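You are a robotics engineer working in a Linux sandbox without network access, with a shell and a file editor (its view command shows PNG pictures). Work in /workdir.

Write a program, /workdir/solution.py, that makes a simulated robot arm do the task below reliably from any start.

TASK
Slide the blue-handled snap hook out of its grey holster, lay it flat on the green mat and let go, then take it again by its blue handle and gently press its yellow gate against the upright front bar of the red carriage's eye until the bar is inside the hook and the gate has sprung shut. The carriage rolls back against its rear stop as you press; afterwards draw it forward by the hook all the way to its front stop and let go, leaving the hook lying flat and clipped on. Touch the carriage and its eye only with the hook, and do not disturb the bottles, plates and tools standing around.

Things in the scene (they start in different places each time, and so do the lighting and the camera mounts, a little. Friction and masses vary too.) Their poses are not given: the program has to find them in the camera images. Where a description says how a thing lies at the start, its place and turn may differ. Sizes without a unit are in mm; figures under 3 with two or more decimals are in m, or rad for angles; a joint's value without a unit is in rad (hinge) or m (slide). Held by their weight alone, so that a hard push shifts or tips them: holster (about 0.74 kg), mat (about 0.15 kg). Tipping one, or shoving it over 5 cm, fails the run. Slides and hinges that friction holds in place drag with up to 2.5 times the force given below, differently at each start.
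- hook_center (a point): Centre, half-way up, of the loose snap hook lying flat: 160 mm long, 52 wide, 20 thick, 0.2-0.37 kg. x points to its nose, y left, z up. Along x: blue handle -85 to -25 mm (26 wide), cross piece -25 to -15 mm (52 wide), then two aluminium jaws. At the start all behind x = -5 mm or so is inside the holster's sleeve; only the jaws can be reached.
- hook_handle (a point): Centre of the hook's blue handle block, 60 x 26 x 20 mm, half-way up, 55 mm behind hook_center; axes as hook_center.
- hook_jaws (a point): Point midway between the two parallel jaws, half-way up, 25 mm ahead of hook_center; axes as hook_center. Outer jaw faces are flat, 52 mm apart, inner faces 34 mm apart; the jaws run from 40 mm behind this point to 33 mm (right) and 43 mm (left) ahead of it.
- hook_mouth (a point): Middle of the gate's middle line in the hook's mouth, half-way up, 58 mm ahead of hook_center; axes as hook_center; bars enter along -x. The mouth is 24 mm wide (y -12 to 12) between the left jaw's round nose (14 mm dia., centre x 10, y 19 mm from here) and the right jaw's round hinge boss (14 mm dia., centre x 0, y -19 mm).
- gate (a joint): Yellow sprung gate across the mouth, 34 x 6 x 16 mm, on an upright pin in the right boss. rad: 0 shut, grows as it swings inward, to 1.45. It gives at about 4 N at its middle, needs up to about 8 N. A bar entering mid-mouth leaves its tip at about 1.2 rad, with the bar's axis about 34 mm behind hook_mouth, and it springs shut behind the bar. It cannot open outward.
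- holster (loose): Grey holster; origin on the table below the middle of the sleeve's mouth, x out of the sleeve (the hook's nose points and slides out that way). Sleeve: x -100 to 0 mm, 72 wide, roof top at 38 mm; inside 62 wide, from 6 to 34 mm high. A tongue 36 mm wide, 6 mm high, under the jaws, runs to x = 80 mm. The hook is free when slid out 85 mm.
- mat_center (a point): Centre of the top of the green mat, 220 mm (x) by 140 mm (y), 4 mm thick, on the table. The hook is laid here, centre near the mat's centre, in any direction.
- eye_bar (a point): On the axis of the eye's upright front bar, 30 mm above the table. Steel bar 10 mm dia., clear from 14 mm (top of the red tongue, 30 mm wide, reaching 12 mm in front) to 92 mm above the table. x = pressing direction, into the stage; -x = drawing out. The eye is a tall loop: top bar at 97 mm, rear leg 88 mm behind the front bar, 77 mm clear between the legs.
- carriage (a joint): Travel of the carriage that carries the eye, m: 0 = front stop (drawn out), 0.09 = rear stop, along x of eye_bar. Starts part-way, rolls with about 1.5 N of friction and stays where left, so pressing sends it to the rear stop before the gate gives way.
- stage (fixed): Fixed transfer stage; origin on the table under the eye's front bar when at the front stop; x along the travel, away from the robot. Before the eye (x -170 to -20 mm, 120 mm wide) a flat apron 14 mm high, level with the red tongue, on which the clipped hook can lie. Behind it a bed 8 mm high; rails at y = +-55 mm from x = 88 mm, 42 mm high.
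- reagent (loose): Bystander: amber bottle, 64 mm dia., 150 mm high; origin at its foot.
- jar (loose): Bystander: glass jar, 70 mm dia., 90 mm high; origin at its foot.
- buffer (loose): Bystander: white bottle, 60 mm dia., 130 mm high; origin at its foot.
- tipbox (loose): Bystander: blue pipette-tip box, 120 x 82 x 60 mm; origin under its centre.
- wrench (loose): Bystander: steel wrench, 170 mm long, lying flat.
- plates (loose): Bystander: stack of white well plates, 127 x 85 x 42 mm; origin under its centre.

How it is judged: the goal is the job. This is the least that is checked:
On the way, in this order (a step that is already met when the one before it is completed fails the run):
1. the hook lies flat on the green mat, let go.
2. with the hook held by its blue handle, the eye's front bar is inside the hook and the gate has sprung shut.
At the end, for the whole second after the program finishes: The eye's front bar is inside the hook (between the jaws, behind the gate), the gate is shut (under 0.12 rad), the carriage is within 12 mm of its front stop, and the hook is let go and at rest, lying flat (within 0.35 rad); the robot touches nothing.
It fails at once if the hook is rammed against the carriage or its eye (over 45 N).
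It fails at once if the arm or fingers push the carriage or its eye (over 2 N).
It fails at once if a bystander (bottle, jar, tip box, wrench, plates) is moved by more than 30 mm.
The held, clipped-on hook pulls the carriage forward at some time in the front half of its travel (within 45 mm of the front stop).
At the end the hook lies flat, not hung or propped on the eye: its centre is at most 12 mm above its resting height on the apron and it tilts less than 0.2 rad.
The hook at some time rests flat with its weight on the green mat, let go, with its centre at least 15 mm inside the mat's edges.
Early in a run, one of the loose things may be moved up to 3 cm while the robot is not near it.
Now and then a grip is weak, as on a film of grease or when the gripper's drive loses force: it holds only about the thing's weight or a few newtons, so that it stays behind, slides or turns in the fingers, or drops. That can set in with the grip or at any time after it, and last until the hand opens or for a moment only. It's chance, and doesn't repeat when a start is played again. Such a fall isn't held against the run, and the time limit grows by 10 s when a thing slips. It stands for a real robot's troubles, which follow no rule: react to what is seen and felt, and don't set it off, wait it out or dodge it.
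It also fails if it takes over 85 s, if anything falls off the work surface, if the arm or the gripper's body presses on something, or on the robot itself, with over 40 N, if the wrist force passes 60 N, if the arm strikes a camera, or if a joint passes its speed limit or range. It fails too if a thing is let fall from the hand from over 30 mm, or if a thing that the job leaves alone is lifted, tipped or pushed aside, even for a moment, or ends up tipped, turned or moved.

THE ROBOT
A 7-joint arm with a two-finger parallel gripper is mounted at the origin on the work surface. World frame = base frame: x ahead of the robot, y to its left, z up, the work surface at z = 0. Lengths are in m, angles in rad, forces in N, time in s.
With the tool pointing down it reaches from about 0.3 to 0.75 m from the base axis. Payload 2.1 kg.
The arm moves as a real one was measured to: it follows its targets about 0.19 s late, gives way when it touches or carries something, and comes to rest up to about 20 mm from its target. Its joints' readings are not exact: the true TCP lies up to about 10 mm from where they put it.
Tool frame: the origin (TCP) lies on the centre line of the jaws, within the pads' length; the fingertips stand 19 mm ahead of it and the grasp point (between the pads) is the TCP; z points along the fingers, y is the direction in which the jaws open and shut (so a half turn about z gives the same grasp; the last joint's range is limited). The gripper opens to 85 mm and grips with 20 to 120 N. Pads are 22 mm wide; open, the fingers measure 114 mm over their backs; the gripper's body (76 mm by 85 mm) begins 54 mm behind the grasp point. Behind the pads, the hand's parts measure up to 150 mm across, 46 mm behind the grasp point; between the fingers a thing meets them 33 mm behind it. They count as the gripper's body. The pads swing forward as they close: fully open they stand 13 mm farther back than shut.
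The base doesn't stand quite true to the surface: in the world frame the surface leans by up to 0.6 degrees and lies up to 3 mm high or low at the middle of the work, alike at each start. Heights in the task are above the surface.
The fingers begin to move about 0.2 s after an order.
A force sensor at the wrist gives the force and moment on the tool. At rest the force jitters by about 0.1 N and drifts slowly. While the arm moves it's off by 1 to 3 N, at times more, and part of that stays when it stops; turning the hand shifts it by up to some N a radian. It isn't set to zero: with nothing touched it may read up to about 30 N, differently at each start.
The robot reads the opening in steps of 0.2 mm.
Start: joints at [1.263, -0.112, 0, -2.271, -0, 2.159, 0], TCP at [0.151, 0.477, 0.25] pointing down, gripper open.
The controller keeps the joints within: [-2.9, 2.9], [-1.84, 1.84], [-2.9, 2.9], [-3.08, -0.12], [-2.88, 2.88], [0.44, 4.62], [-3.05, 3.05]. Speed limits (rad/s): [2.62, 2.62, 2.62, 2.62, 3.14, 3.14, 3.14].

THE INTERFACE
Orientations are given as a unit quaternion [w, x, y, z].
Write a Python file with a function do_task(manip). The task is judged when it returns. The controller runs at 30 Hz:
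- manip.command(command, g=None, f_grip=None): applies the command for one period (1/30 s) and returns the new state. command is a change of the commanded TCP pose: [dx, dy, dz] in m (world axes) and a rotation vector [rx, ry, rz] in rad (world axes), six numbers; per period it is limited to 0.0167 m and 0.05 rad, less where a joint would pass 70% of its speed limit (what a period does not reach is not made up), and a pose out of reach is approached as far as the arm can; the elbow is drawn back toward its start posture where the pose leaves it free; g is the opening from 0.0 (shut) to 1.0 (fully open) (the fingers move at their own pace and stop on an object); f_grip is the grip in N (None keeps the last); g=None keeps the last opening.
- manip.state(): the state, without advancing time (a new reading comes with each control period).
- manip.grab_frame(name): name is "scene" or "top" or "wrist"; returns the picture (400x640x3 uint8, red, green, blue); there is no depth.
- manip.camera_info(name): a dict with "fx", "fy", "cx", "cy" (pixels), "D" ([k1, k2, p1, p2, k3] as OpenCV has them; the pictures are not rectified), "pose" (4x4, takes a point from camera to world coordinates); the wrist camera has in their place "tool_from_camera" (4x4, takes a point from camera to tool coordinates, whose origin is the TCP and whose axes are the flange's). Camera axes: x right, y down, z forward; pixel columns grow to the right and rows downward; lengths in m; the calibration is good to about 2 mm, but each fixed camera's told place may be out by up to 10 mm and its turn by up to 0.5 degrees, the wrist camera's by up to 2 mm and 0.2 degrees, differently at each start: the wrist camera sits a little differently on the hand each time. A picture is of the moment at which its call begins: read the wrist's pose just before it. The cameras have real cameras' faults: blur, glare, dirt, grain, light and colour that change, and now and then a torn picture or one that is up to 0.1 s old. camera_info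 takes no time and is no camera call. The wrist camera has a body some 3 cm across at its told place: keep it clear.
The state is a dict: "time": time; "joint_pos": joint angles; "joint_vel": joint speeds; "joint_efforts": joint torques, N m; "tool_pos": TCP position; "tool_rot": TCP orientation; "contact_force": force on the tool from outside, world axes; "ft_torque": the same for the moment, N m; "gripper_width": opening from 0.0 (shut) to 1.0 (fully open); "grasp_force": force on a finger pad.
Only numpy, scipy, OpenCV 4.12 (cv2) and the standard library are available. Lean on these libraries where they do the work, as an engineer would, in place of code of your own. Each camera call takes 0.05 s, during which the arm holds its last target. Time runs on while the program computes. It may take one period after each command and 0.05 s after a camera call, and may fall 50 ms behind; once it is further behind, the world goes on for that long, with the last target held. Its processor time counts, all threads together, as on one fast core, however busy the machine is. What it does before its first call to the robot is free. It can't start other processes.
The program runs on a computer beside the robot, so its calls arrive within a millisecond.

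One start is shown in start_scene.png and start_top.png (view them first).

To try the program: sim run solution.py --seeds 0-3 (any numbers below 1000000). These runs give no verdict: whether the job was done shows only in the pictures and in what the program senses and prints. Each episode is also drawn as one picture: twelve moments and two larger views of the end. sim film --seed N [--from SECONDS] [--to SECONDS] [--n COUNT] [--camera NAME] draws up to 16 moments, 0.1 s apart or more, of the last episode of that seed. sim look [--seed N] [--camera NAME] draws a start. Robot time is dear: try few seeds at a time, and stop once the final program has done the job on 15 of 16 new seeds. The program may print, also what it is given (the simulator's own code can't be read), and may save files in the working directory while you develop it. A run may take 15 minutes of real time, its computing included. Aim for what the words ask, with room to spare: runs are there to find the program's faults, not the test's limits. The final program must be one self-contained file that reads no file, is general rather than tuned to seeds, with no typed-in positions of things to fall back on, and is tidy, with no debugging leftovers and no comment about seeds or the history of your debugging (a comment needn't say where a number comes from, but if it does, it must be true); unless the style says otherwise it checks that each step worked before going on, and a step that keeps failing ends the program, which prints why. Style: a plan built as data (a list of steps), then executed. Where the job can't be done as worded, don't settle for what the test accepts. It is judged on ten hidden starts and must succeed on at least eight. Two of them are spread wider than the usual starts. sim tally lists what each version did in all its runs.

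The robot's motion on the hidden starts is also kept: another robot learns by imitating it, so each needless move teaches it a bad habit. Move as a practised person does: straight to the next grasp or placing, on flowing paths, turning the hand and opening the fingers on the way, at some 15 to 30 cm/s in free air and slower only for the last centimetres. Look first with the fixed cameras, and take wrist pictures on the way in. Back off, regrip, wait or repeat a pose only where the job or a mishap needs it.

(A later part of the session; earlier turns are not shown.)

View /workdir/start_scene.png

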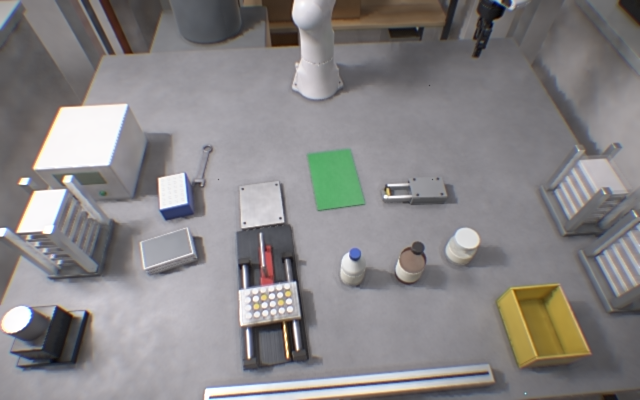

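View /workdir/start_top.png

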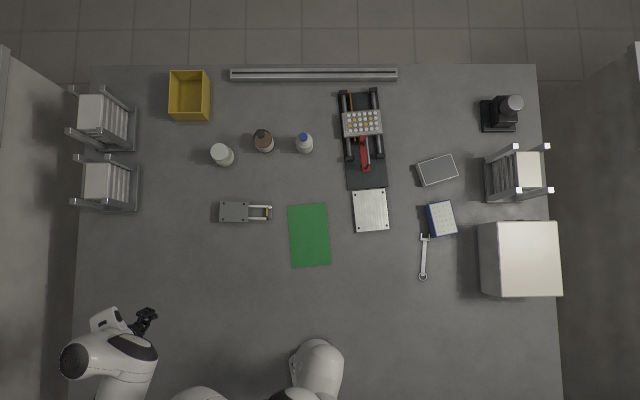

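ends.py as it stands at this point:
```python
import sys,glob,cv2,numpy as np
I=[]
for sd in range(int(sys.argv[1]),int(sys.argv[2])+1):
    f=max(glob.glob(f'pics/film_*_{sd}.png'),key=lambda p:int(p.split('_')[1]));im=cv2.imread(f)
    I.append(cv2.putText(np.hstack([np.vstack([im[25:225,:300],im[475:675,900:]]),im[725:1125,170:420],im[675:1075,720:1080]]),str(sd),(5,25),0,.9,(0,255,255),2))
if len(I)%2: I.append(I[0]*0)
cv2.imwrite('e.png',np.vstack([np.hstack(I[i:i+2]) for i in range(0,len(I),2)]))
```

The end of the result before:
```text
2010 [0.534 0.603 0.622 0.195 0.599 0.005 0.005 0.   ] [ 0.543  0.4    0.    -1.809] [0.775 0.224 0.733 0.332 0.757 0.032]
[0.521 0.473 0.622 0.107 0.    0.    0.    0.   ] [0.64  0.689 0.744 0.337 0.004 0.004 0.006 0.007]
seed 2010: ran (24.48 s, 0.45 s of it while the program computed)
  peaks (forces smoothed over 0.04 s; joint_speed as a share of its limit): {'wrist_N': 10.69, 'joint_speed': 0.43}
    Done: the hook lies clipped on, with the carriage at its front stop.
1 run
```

```bash
cd /workdir; sim run solution.py --seeds 3000-3007 | grep -v 'drawn\|printed'; python3 ends.py 3000 3007
```

View /workdir/e.png

```text
seed 3000: ran (25.47 s, 0.62 s of it while the program computed)
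  peaks (forces smoothed over 0.04 s; joint_speed as a share of its limit): {'wrist_N': 10.83, 'joint_speed': 0.47}
    Done: the hook lies clipped on, with the carriage at its front stop.
seed 3001: ran (24.8 s, 0.47 s of it while the program computed)
  peaks (forces smoothed over 0.04 s; joint_speed as a share of its limit): {'wrist_N': 13.2, 'joint_speed': 0.42}
    'lay on mat' failed: the hook has slipped in the fingers
    Done: the hook lies clipped on, with the carriage at its front stop.
seed 3002: ran (24.37 s, 0.65 s of it while the program computed)
  peaks (forces smoothed over 0.04 s; joint_speed as a share of its limit): {'wrist_N': 11.83, 'joint_speed': 0.43}
    Done: the hook lies clipped on, with the carriage at its front stop.
seed 3003: ran (23.72 s, 0.62 s of it while the program computed)
  peaks (forces smoothed over 0.04 s; joint_speed as a share of its limit): {'wrist_N': 12.32, 'joint_speed': 0.47}
    Done: the hook lies clipped on, with the carriage at its front stop.
seed 3004: ran (32.79 s, 0.59 s of it while the program computed)
  peaks (forces smoothed over 0.04 s; joint_speed as a share of its limit): {'wrist_N': 22.48, 'joint_speed': 0.47}
    'clip on' failed: the hand met 20 N
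    Done: the hook lies clipped on, with the carriage at its front stop.
seed 3005: ran (23.91 s, 0.53 s of it while the program computed)
  peaks (forces smoothed over 0.04 s; joint_speed as a share of its limit): {'wrist_N': 10.32, 'joint_speed': 0.42}
    Done: the hook lies clipped on, with the carriage at its front stop.
seed 3006: ran (23.95 s, 0.48 s of it while the program computed)
  peaks (forces smoothed over 0.04 s; joint_speed as a share of its limit): {'wrist_N': 11.54, 'joint_speed': 0.38}
    Done: the hook lies clipped on, with the carriage at its front stop.
seed 3007: ran (24.94 s, 0.44 s of it while the program computed)
  peaks (forces smoothed over 0.04 s; joint_speed as a share of its limit): {'wrist_N': 11.79, 'joint_speed': 0.39}
    Done: the hook lies clipped on, with the carriage at its front stop.
8 run
```

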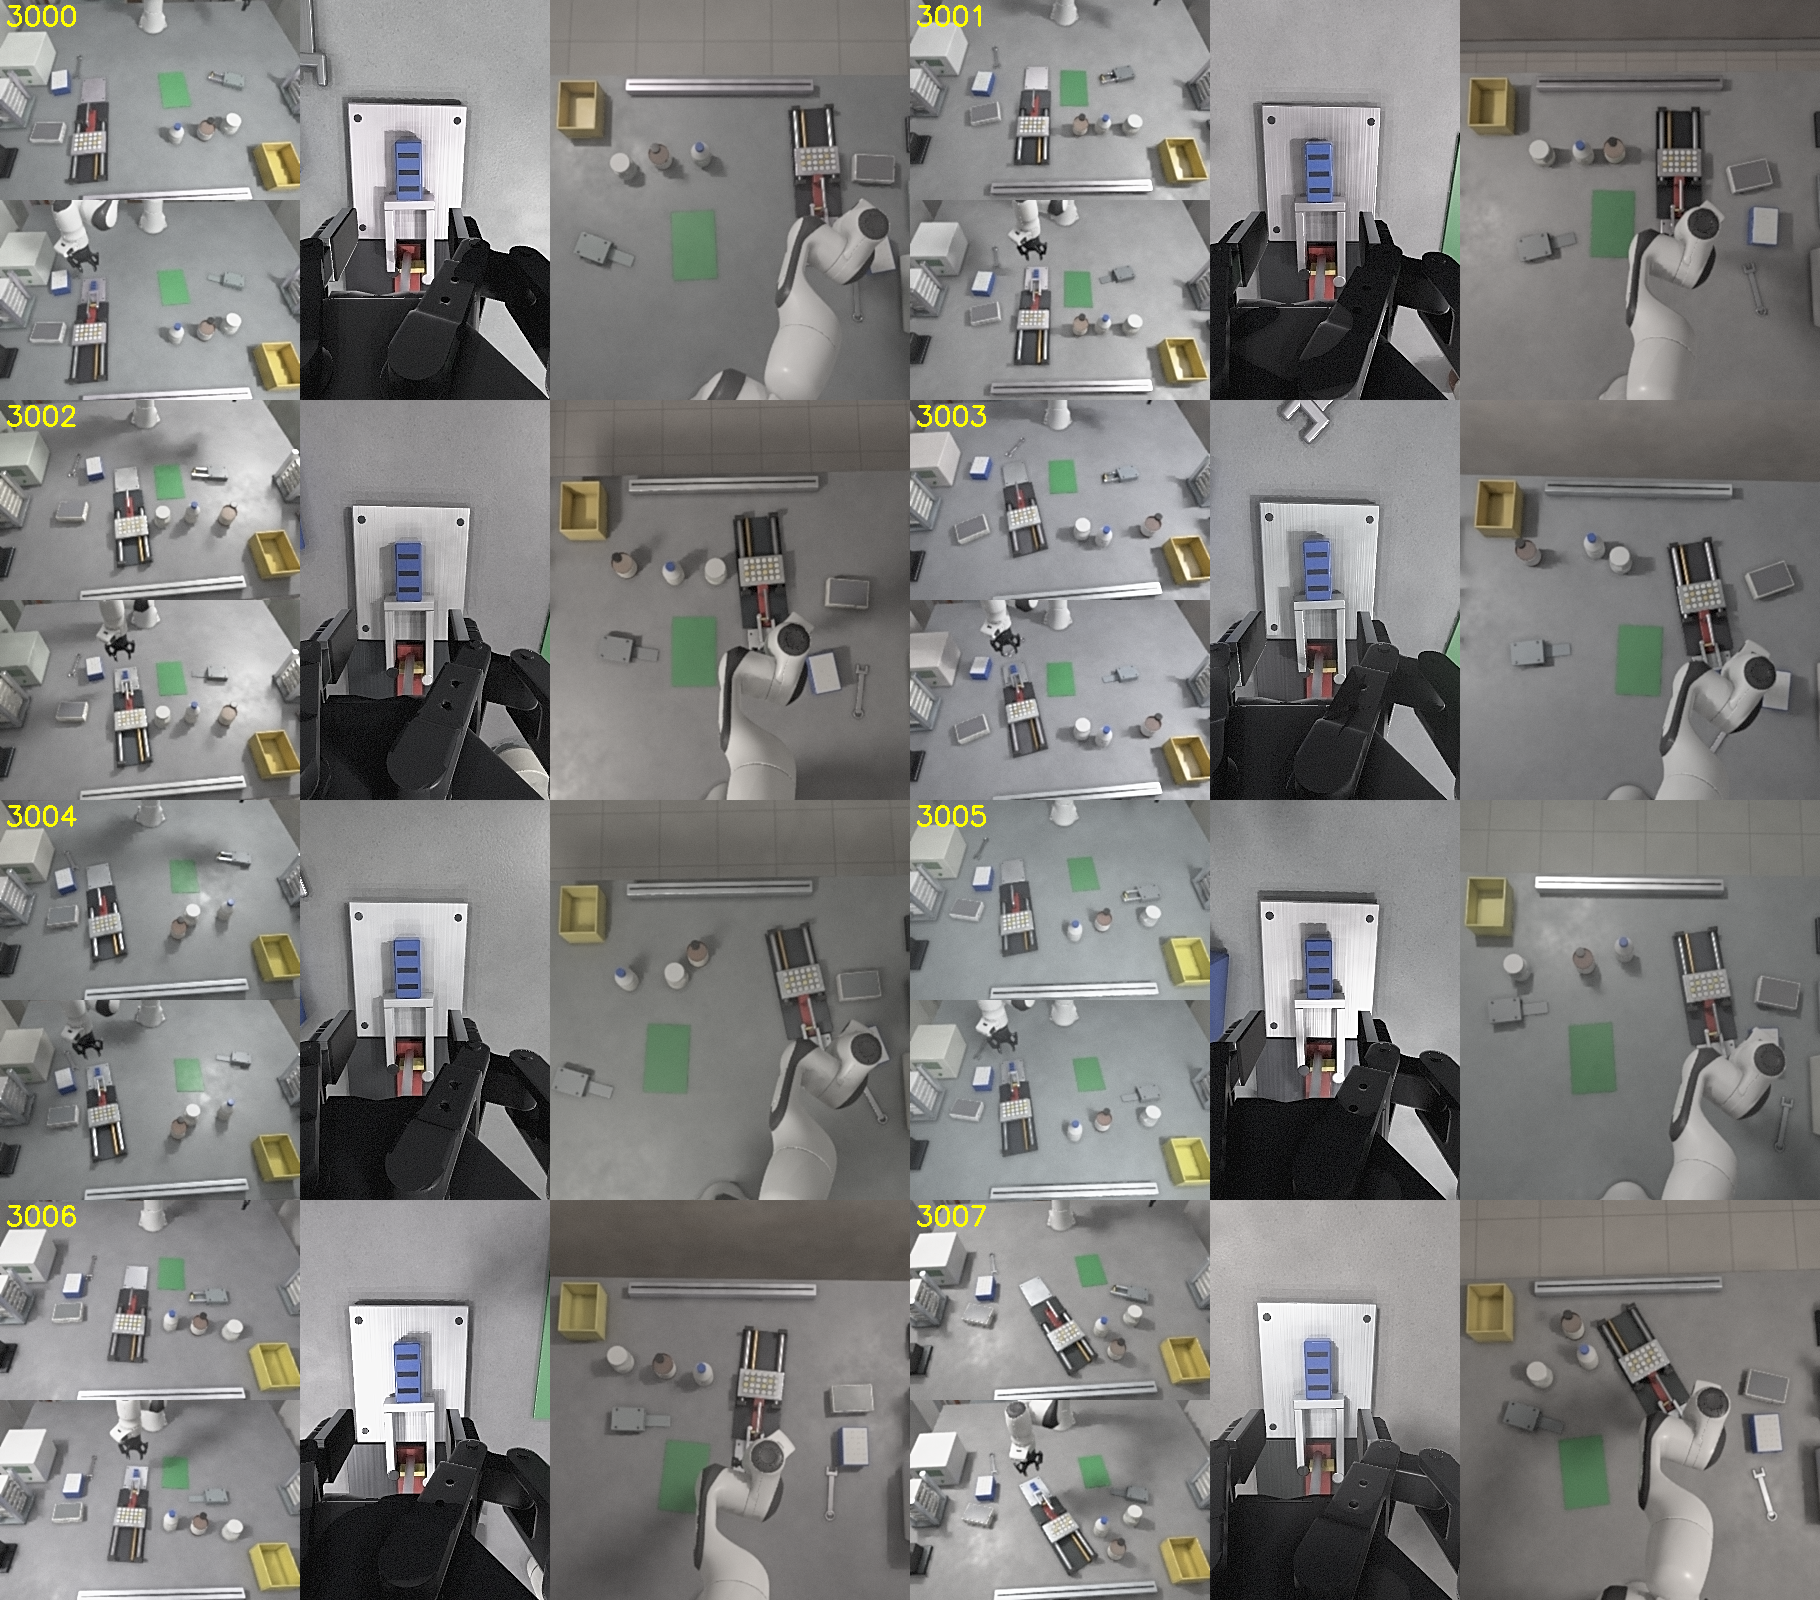

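```bash
cd /workdir; a=$(sim film --seed 3001 --from 6 --to 12.6 --n 12 --camera wrist | grep -o '/workdir.*png'); b=$(sim film --seed 3004 --from 12.5 --to 20.2 --n 12 --camera wrist| grep -o '/workdir.*png'); python3 -c "
import cv2,numpy as np;cv2.imwrite('m.png',np.vstack([cv2.imread('$a'),cv2.imread('$b')]))"; sim run solution.py --seeds 3008-3015 | grep -v 'drawn\|printed'; python3 ends.py 3008 3015; sim tally | tail -2; grep -nEi 'debug|pickle|open\(' solution.py
```

View /workdir/m.png

View /workdir/e.png

```text
seed 3008: ran (24.41 s, 0.57 s of it while the program computed)
  peaks (forces smoothed over 0.04 s; joint_speed as a share of its limit): {'wrist_N': 10.26, 'joint_speed': 0.41}
    Done: the hook lies clipped on, with the carriage at its front stop.
seed 3009: ran (23.6 s, 0.58 s of it while the program computed)
  peaks (forces smoothed over 0.04 s; joint_speed as a share of its limit): {'wrist_N': 9.68, 'joint_speed': 0.47}
    Done: the hook lies clipped on, with the carriage at its front stop.
seed 3010: ran (23.49 s, 0.51 s of it while the program computed)
  peaks (forces smoothed over 0.04 s; joint_speed as a share of its limit): {'wrist_N': 10.64, 'joint_speed': 0.47}
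    Done: the hook lies clipped on, with the carriage at its front stop.
seed 3011: ran (23.38 s, 0.25 s of it while the program computed)
  peaks (forces smoothed over 0.04 s; joint_speed as a share of its limit): {'wrist_N': 11.52, 'joint_speed': 0.45}
    Done: the hook lies clipped on, with the carriage at its front stop.
seed 3012: ran (23.07 s, 0.47 s of it while the program computed)
  peaks (forces smoothed over 0.04 s; joint_speed as a share of its limit): {'wrist_N': 10.64, 'joint_speed': 0.54}
    Done: the hook lies clipped on, with the carriage at its front stop.
seed 3013: ran (23.43 s, 0.42 s of it while the program computed)
  peaks (forces smoothed over 0.04 s; joint_speed as a share of its limit): {'wrist_N': 11.67, 'joint_speed': 0.5}
    Done: the hook lies clipped on, with the carriage at its front stop.
seed 3014: ran (25.41 s, 0.54 s of it while the program computed)
  peaks (forces smoothed over 0.04 s; joint_speed as a share of its limit): {'wrist_N': 10.59, 'joint_speed': 0.45}
    Done: the hook lies clipped on, with the carriage at its front stop.
seed 3015: ran (23.54 s, 0.49 s of it while the program computed)
  peaks (forces smoothed over 0.04 s; joint_speed as a share of its limit): {'wrist_N': 11.01, 'joint_speed': 0.45}
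    Done: the hook lies clipped on, with the carriage at its front stop.
8 run
version 15, solution.py: 16 runs, on seeds 2000-2015; peak wrist force 38 N, highest fall 8 mm, largest shift of a thing to be left alone 300 mm
version 16, solution.py as it stands: 17 runs, on seeds 2010,3000-3015; peak wrist force 22 N, highest fall 1 mm, largest shift of a thing to be left alone 2 mm
```

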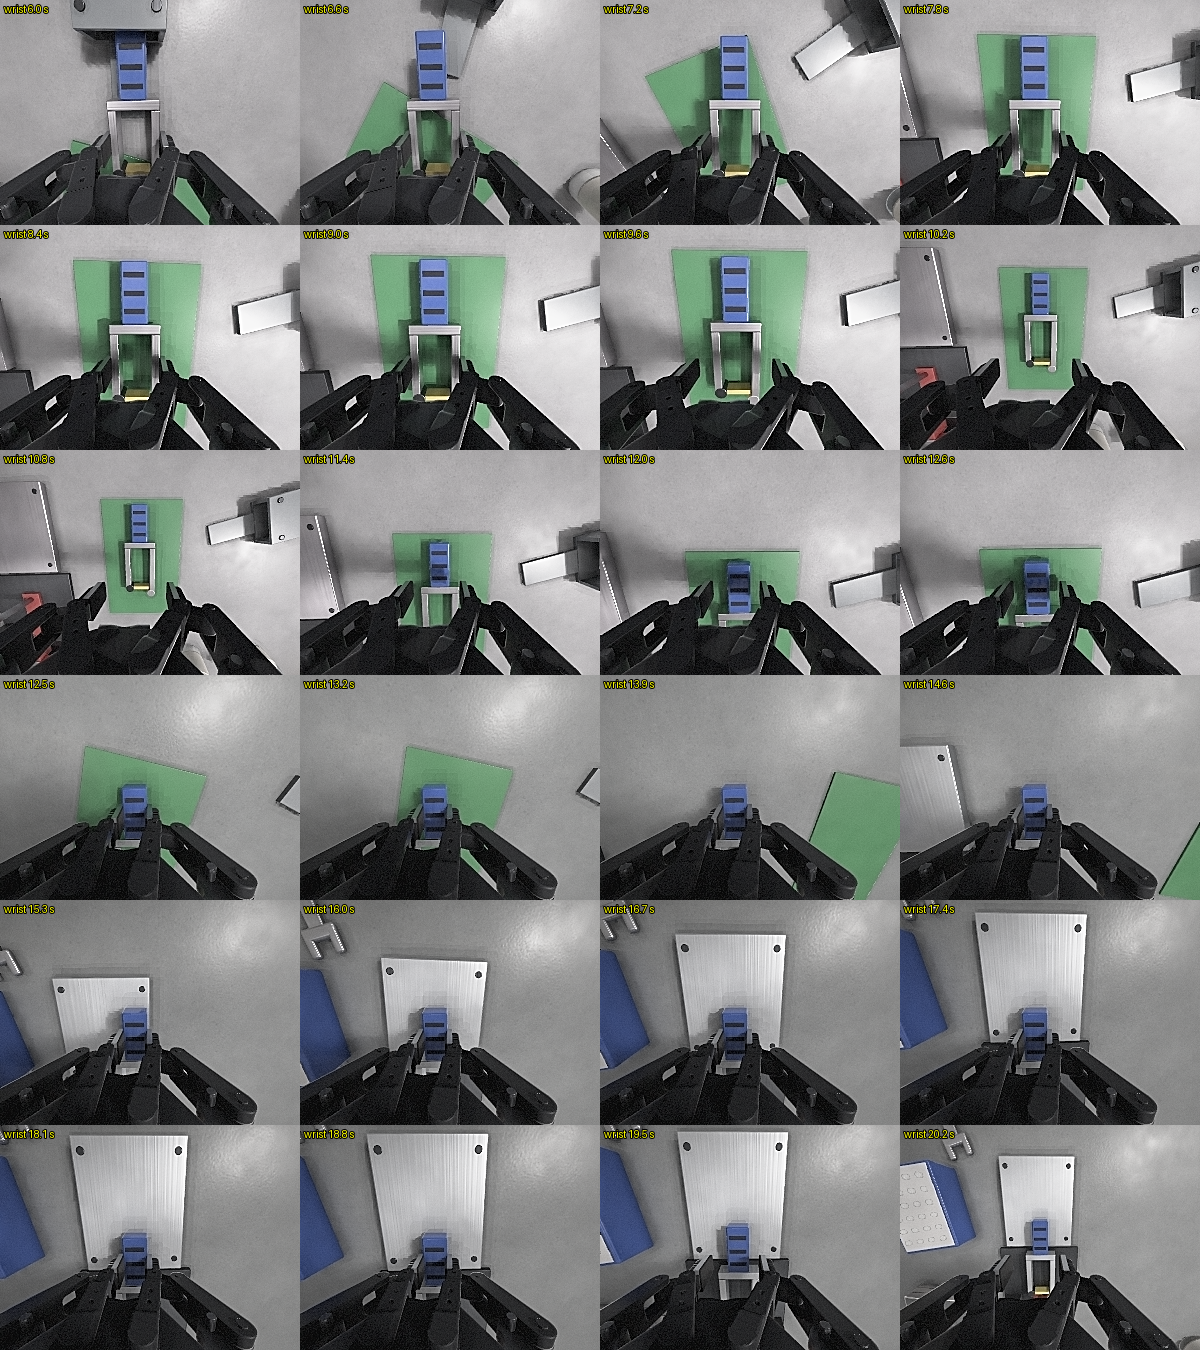

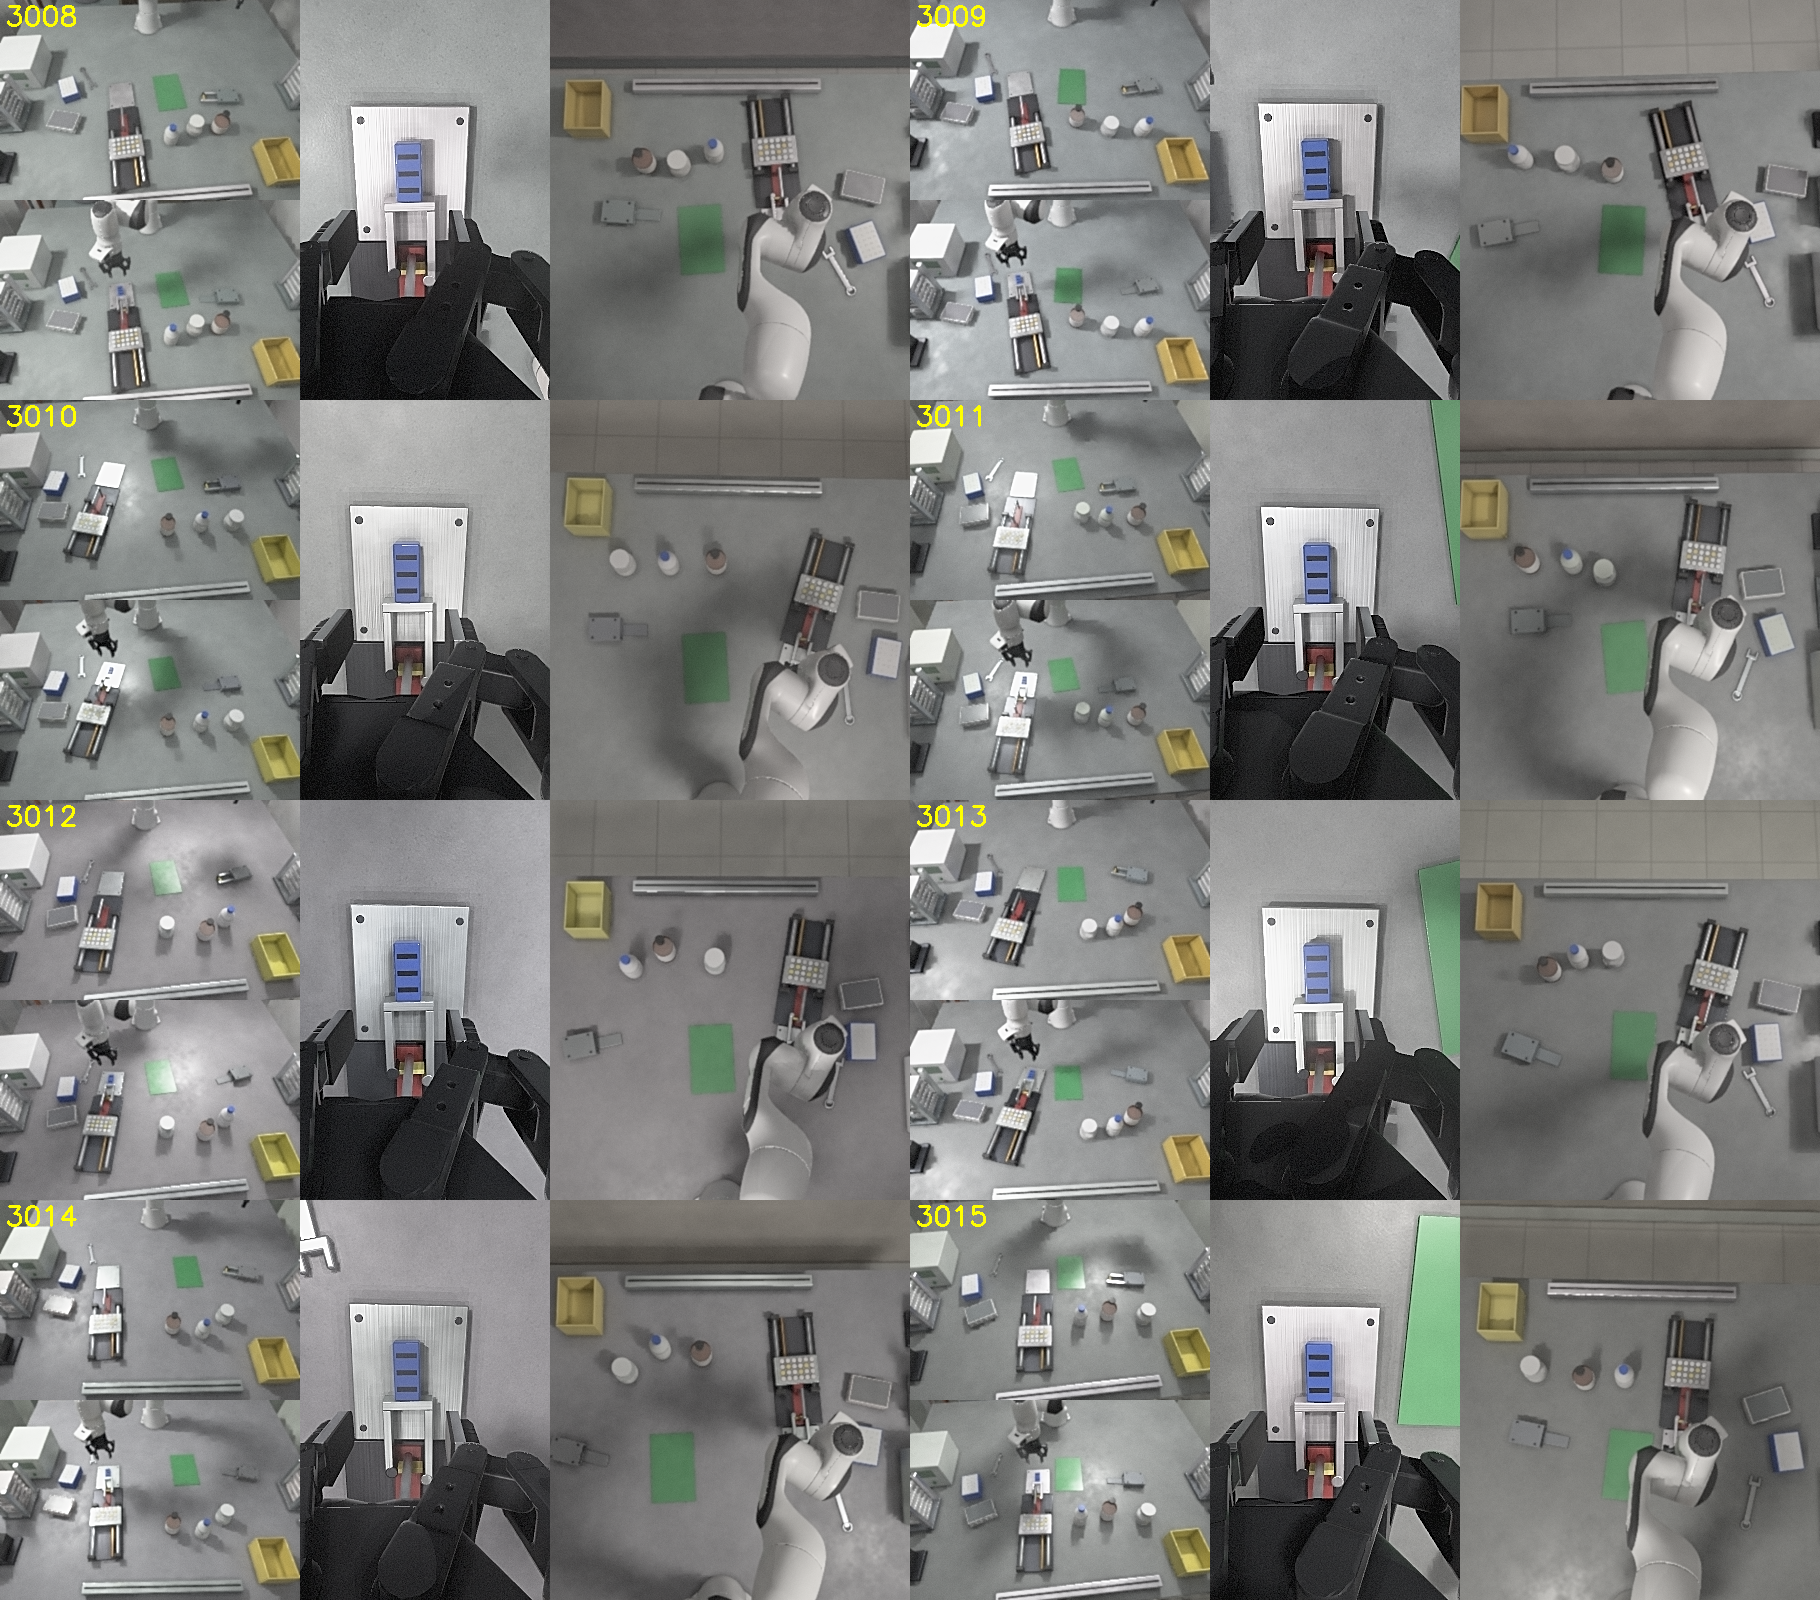

